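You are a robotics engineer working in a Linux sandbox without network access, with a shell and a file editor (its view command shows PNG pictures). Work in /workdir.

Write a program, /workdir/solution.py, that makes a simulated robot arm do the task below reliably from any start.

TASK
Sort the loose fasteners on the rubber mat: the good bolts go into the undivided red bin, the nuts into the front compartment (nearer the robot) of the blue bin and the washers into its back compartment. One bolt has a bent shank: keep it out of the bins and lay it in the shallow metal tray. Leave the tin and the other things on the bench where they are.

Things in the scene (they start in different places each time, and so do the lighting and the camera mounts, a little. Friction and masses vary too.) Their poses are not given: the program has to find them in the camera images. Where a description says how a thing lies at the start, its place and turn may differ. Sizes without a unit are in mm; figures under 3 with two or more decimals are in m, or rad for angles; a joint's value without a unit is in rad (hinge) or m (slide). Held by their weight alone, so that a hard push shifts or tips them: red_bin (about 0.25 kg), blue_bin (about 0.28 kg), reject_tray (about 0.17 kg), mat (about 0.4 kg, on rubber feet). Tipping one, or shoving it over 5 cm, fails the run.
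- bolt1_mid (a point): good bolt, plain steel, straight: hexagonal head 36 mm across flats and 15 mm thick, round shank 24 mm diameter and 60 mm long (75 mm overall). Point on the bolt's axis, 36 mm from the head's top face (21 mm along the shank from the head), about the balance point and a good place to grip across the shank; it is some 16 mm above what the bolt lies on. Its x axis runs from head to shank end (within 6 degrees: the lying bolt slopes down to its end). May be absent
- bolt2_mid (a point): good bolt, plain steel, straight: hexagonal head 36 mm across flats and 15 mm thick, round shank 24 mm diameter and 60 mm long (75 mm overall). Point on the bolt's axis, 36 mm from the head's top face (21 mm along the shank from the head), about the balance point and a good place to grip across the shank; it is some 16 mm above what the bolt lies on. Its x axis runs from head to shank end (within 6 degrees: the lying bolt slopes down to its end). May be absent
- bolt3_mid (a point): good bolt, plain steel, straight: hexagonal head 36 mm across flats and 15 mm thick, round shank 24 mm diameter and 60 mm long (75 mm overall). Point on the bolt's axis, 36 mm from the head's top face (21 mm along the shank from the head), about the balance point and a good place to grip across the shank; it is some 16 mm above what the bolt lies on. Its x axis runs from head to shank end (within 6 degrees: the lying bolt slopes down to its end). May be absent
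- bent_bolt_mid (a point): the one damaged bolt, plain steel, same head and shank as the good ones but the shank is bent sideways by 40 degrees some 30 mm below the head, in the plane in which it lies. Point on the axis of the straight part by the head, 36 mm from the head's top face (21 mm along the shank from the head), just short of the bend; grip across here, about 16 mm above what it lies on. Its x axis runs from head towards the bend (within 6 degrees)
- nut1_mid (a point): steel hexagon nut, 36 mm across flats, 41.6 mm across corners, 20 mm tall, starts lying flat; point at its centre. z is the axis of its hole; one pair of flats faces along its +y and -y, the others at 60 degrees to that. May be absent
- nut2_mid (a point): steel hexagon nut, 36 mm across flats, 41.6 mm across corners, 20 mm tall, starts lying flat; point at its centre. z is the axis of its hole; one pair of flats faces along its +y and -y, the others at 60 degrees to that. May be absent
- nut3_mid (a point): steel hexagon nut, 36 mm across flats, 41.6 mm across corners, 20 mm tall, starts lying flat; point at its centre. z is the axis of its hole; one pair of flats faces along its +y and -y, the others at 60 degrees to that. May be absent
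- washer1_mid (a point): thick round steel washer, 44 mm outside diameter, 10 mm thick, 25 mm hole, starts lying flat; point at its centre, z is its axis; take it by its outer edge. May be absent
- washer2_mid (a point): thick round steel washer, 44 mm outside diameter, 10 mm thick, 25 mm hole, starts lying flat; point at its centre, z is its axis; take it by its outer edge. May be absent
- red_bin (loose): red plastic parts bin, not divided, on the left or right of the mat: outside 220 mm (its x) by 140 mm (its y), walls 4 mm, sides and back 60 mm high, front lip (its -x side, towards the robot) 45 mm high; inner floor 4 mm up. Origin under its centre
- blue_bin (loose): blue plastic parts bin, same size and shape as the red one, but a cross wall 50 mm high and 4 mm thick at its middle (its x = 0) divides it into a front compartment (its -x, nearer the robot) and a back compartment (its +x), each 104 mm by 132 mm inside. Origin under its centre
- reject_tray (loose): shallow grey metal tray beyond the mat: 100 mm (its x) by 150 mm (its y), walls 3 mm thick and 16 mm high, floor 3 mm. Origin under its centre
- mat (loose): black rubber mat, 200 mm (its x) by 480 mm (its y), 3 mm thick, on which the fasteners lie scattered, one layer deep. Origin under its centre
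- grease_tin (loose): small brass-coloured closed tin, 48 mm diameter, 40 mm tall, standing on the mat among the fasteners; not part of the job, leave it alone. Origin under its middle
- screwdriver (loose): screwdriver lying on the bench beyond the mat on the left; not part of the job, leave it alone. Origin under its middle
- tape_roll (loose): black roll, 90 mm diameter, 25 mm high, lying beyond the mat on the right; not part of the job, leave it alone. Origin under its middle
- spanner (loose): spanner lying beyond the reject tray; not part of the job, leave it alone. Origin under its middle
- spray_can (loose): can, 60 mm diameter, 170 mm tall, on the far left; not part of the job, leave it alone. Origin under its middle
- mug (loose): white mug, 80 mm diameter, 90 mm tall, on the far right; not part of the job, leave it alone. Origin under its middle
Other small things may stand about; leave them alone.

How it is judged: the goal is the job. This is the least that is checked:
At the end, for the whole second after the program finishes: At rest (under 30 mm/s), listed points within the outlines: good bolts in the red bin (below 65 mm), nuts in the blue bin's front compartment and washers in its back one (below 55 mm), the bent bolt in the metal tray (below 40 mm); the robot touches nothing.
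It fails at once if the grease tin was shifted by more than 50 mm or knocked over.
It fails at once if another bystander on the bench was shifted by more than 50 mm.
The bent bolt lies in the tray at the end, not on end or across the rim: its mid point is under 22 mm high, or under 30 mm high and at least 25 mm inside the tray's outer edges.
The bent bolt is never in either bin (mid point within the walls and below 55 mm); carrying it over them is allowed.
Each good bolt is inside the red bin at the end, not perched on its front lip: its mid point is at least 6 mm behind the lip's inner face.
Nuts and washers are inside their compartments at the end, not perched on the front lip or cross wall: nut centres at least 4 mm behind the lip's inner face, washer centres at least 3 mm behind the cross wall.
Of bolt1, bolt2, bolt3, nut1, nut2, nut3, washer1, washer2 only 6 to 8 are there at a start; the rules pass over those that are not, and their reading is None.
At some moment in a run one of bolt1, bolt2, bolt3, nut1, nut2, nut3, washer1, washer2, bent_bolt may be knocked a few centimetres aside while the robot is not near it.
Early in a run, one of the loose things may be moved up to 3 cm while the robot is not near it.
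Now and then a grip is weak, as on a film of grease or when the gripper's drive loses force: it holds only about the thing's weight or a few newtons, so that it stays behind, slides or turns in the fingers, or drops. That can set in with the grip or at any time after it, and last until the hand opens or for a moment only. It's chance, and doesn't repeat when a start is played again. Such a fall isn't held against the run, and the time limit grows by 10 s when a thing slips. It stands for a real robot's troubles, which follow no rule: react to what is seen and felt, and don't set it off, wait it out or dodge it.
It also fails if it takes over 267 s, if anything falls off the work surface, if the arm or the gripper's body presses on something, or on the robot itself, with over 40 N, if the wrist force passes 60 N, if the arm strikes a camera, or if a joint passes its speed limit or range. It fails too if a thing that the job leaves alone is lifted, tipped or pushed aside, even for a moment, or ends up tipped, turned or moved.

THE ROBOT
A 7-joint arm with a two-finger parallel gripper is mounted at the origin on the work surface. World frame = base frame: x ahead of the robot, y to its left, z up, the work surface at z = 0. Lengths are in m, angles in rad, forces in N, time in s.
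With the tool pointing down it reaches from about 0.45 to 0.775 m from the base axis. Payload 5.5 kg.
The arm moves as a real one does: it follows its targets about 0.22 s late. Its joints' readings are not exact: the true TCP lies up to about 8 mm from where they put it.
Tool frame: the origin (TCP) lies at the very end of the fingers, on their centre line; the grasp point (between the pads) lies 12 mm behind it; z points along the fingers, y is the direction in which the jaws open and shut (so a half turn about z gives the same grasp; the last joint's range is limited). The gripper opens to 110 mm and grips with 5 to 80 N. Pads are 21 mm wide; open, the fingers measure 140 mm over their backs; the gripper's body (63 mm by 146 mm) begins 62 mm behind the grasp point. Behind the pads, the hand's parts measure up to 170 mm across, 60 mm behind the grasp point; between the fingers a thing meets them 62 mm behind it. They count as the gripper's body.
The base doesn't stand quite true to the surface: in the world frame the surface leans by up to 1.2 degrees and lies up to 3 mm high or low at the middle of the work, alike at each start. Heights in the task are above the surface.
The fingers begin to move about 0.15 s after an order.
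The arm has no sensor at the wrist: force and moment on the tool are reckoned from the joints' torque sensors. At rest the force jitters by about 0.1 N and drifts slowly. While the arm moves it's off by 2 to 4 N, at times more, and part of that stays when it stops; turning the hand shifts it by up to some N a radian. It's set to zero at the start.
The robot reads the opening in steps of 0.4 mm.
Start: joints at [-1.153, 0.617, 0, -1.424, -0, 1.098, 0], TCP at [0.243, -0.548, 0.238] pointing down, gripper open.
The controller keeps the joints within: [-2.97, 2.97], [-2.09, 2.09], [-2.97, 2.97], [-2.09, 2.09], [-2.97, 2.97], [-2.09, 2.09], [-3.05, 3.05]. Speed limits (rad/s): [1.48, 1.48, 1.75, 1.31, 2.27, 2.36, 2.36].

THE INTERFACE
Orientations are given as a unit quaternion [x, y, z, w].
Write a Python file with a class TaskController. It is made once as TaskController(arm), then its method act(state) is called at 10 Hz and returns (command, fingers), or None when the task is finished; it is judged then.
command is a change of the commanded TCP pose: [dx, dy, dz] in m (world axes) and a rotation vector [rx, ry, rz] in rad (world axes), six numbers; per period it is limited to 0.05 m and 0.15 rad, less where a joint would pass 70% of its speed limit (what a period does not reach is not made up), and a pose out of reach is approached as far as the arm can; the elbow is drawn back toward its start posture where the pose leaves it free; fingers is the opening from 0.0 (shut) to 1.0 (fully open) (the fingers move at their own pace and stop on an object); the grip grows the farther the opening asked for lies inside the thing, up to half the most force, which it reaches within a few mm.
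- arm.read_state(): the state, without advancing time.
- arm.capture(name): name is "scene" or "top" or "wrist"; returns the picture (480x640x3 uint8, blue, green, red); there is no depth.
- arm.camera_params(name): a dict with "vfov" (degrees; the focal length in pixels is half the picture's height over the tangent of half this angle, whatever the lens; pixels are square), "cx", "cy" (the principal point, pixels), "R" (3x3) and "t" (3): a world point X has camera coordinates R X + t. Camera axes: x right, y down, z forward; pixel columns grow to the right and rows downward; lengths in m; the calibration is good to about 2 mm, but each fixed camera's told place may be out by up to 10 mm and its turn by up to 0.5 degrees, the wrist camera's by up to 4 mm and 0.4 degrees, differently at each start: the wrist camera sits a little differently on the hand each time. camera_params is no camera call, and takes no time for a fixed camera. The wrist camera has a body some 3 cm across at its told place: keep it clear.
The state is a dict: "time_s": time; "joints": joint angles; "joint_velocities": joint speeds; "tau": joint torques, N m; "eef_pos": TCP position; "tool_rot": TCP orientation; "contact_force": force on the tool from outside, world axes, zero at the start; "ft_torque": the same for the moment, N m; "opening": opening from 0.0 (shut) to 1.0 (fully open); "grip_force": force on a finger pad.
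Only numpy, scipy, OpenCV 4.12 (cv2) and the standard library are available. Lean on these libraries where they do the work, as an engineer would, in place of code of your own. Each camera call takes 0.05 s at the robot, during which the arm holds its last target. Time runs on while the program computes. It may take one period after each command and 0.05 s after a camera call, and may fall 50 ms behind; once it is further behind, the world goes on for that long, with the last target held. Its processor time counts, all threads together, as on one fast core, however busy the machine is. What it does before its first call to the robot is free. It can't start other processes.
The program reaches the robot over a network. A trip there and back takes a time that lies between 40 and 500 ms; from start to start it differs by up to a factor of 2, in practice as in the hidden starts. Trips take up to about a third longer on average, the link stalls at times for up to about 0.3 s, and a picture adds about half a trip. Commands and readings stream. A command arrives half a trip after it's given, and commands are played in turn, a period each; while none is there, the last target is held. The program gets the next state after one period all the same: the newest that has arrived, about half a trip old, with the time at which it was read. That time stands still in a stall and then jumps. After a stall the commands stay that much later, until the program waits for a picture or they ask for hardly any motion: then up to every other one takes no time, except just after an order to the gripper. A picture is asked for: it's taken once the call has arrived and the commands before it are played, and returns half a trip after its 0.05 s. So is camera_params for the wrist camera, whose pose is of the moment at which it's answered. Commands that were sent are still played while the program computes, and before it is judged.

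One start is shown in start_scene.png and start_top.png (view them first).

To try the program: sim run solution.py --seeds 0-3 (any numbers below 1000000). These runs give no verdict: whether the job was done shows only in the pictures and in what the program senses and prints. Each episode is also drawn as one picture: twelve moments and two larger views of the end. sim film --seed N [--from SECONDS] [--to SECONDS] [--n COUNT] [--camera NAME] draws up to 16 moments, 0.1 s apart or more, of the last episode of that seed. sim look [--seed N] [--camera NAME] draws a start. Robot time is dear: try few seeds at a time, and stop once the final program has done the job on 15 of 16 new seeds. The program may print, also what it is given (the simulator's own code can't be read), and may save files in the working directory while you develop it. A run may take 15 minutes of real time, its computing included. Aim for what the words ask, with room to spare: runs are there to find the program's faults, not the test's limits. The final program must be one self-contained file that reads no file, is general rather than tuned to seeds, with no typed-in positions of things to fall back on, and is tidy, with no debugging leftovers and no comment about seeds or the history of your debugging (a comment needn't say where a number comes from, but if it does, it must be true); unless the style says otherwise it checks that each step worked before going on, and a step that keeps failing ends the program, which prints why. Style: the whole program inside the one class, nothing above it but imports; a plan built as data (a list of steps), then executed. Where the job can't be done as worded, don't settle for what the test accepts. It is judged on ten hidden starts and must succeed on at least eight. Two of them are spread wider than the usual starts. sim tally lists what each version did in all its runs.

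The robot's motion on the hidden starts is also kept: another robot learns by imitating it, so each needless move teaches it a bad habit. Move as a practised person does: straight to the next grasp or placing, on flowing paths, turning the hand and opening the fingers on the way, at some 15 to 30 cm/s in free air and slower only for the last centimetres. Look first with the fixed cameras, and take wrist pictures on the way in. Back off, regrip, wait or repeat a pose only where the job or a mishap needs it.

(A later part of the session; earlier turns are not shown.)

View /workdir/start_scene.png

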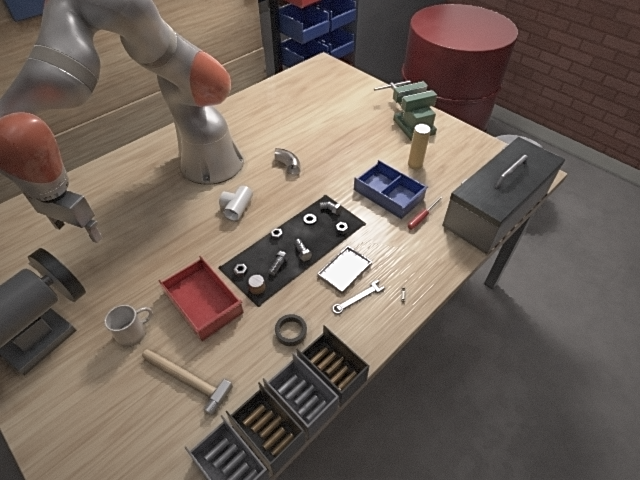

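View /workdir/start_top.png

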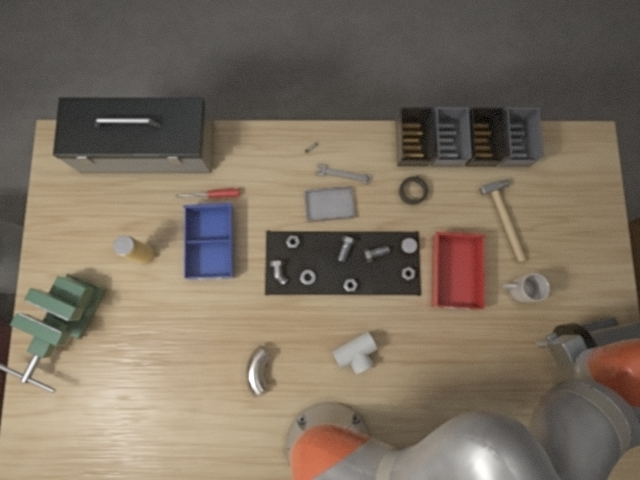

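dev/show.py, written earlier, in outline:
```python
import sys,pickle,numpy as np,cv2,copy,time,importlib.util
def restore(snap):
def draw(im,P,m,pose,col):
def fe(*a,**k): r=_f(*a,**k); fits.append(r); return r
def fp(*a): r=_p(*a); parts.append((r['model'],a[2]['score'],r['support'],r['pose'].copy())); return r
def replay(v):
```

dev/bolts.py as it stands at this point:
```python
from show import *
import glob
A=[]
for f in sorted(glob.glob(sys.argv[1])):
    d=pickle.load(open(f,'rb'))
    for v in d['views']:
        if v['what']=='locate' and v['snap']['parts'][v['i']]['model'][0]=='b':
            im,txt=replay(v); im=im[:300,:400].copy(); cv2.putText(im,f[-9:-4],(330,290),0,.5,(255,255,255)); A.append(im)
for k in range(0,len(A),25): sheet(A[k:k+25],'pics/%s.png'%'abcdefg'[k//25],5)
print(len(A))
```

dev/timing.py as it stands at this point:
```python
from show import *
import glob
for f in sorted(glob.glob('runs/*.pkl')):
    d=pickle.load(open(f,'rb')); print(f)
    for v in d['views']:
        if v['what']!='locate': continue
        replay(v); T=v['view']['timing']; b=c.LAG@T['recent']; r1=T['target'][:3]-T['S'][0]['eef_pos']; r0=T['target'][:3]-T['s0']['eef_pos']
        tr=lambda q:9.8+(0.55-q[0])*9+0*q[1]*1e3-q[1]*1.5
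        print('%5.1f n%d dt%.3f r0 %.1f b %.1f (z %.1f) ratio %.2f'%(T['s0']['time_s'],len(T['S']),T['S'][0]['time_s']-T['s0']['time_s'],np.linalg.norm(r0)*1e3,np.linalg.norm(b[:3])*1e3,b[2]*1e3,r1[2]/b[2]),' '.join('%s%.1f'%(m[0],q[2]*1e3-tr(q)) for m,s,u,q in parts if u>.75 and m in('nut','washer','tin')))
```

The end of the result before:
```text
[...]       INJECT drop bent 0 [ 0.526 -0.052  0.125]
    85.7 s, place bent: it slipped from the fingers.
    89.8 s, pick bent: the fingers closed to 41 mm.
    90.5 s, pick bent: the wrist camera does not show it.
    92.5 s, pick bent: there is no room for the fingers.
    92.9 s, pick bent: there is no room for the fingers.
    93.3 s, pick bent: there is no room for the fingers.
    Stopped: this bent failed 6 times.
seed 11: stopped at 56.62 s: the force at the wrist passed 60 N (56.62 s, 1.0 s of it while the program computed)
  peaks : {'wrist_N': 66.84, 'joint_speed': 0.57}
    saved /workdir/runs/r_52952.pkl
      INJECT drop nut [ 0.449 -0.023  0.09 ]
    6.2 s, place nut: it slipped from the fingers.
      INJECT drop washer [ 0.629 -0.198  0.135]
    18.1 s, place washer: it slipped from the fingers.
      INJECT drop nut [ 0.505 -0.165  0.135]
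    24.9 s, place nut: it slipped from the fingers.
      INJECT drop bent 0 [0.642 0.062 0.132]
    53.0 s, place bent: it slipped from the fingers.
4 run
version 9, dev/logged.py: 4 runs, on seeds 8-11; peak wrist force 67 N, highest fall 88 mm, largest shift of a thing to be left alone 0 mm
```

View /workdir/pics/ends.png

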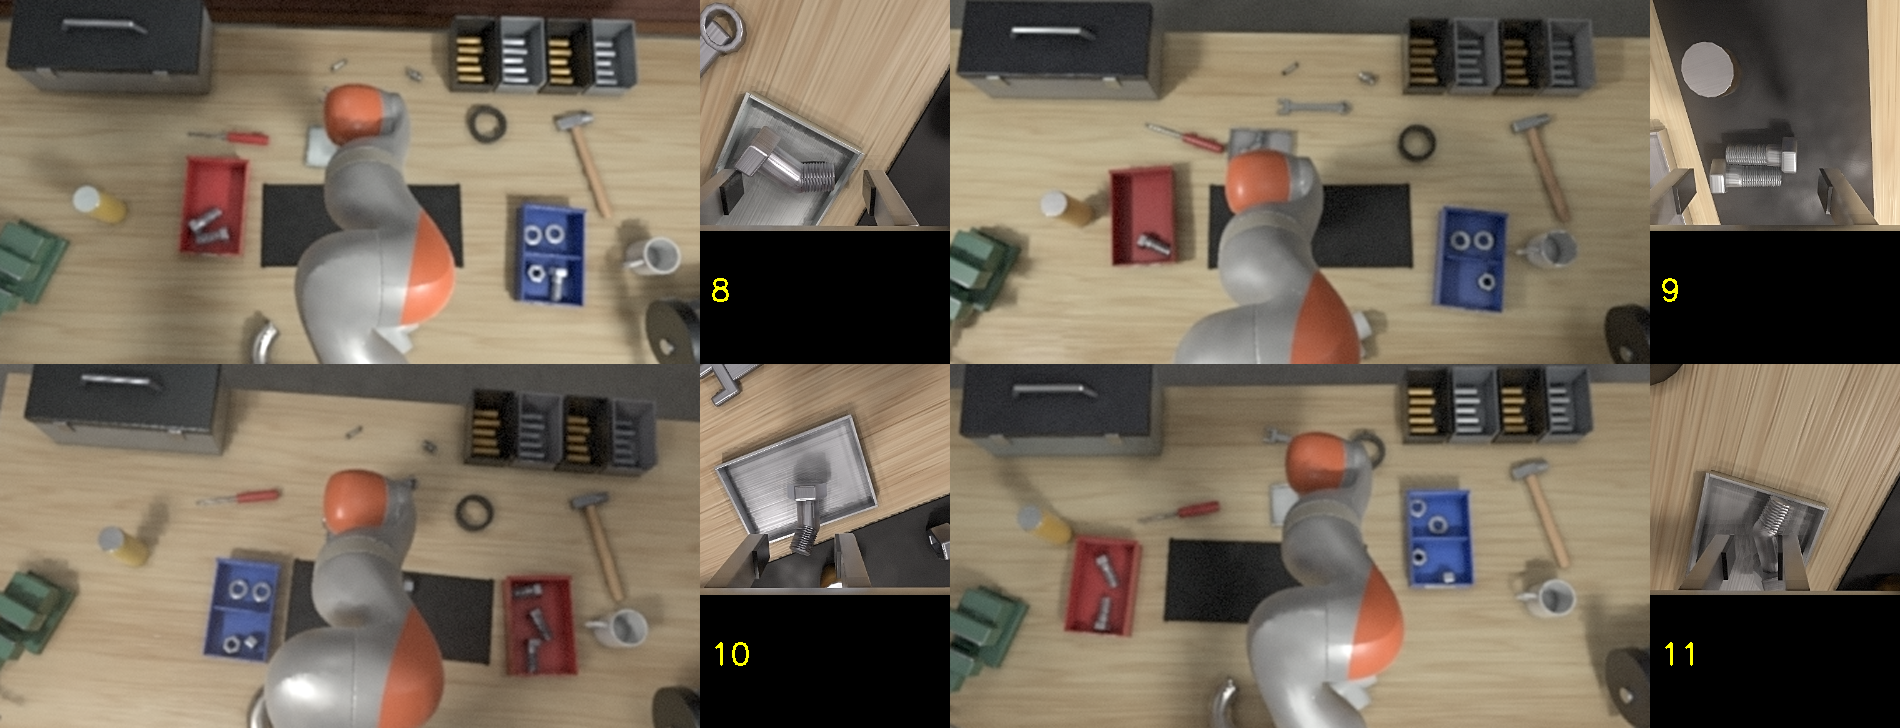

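```bash
cd /workdir; export OPENBLAS_NUM_THREADS=1; cat > dev/fallen.py <<'E'
from show import *
import glob
A=[]
for f in sorted(glob.glob(sys.argv[1])):
    try: d=pickle.load(open(f,'rb'))
    except Exception as e: print(f,e); continue
    last=None
    for v in d['views']:
        if v['what']=='locate':
            p=v['snap']['parts'][v['i']]
            if (p['fallen'] or p['failures'] or 'out' not in v) and p['failures']<4:
                im,txt=replay(v); im=cv2.resize(im,(400,288),interpolation=cv2.INTER_AREA); cv2.putText(im,f[-9:-4],(330,280),0,.5,(255,255,255)); A.append(im)
for k in range(0,len(A),25): sheet(A[k:k+25],'pics/%s.png'%'abcdefg'[k//25],5)
print(len(A))
E
python3 dev/fallen.py 'runs/*.pkl'
```

View /workdir/pics/a.png

View /workdir/pics/b.png

```text
runs/r_36216.pkl pickle data was truncated
38
```

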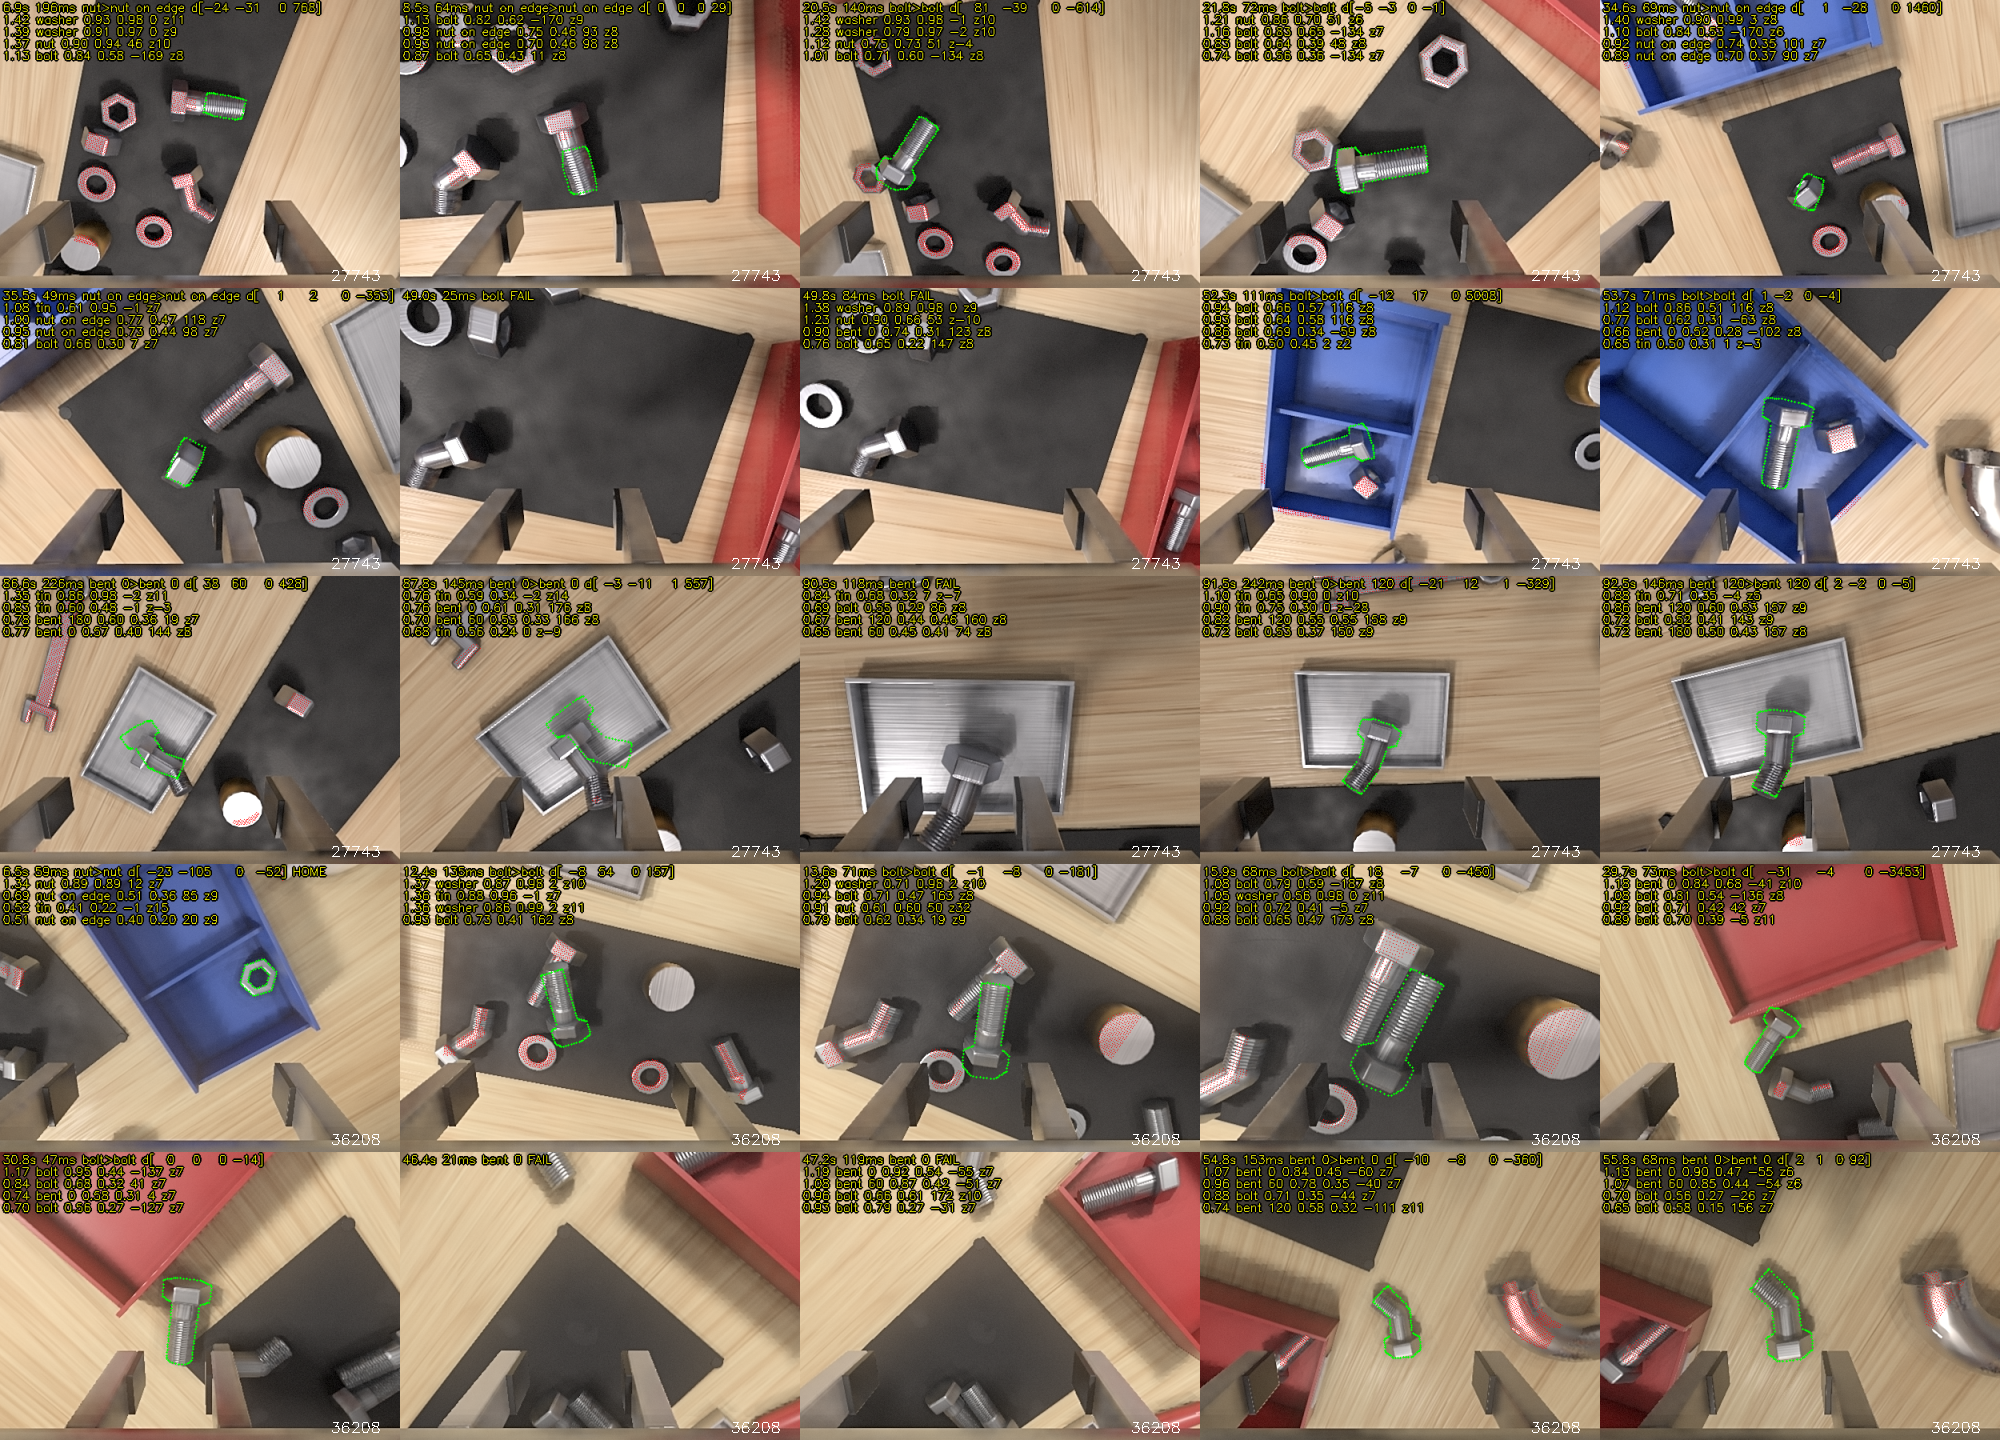

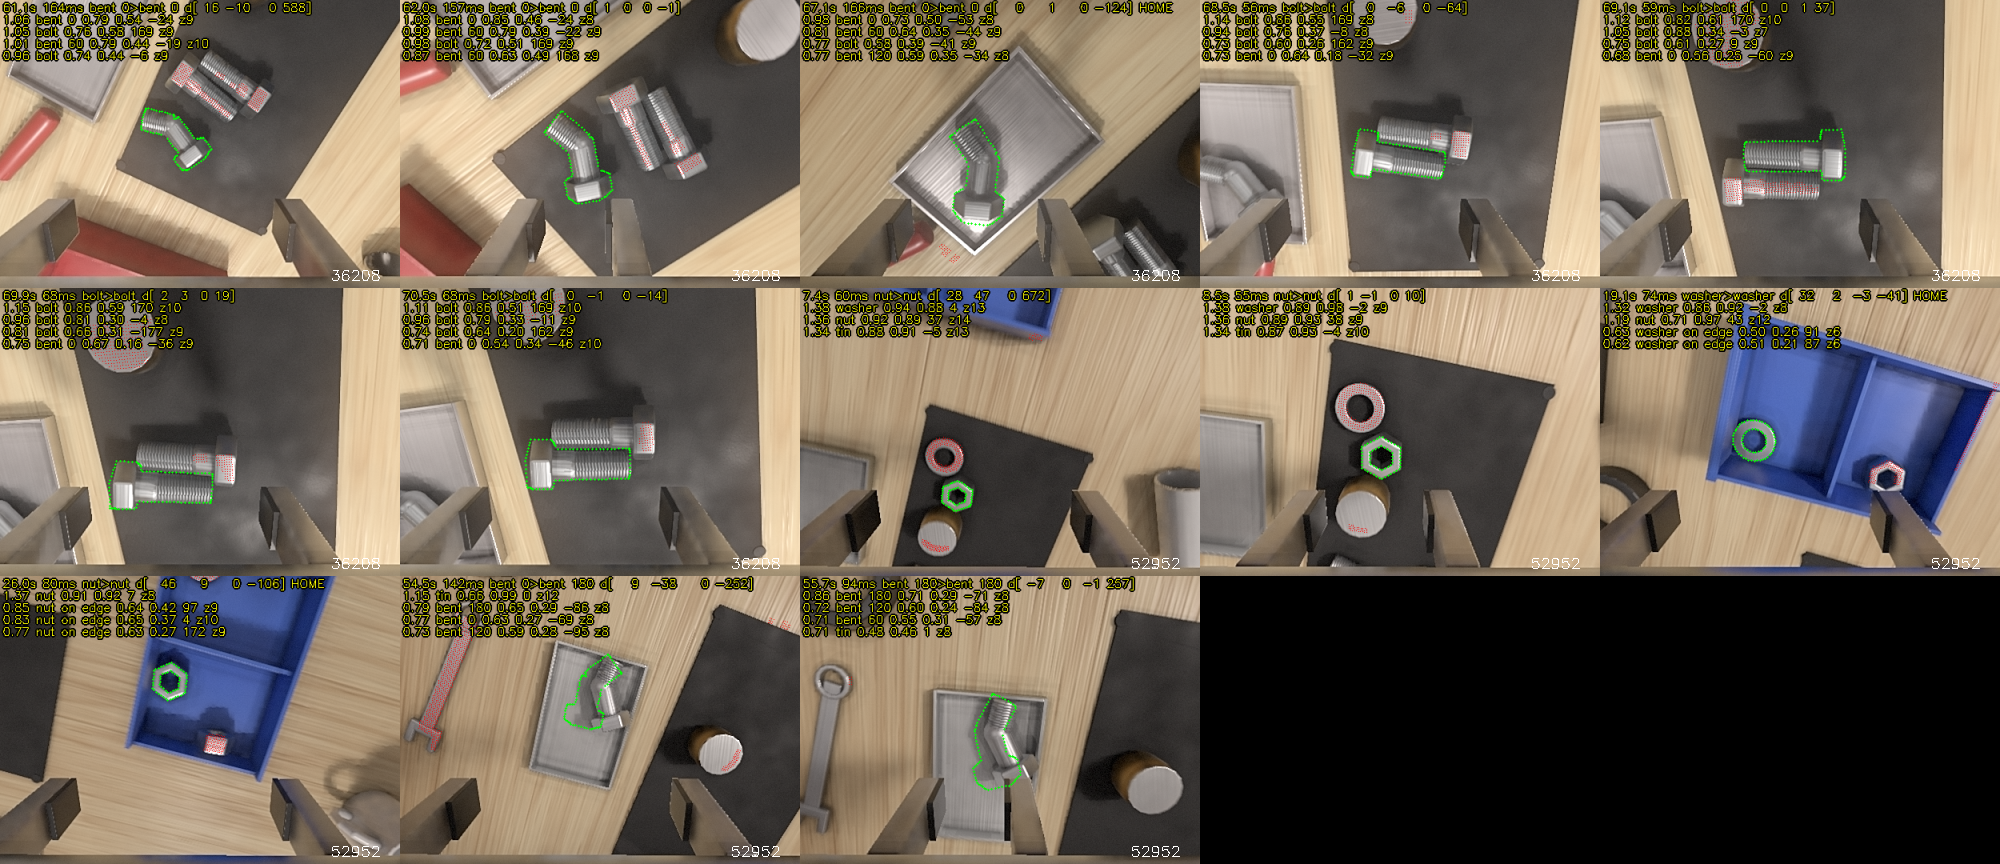

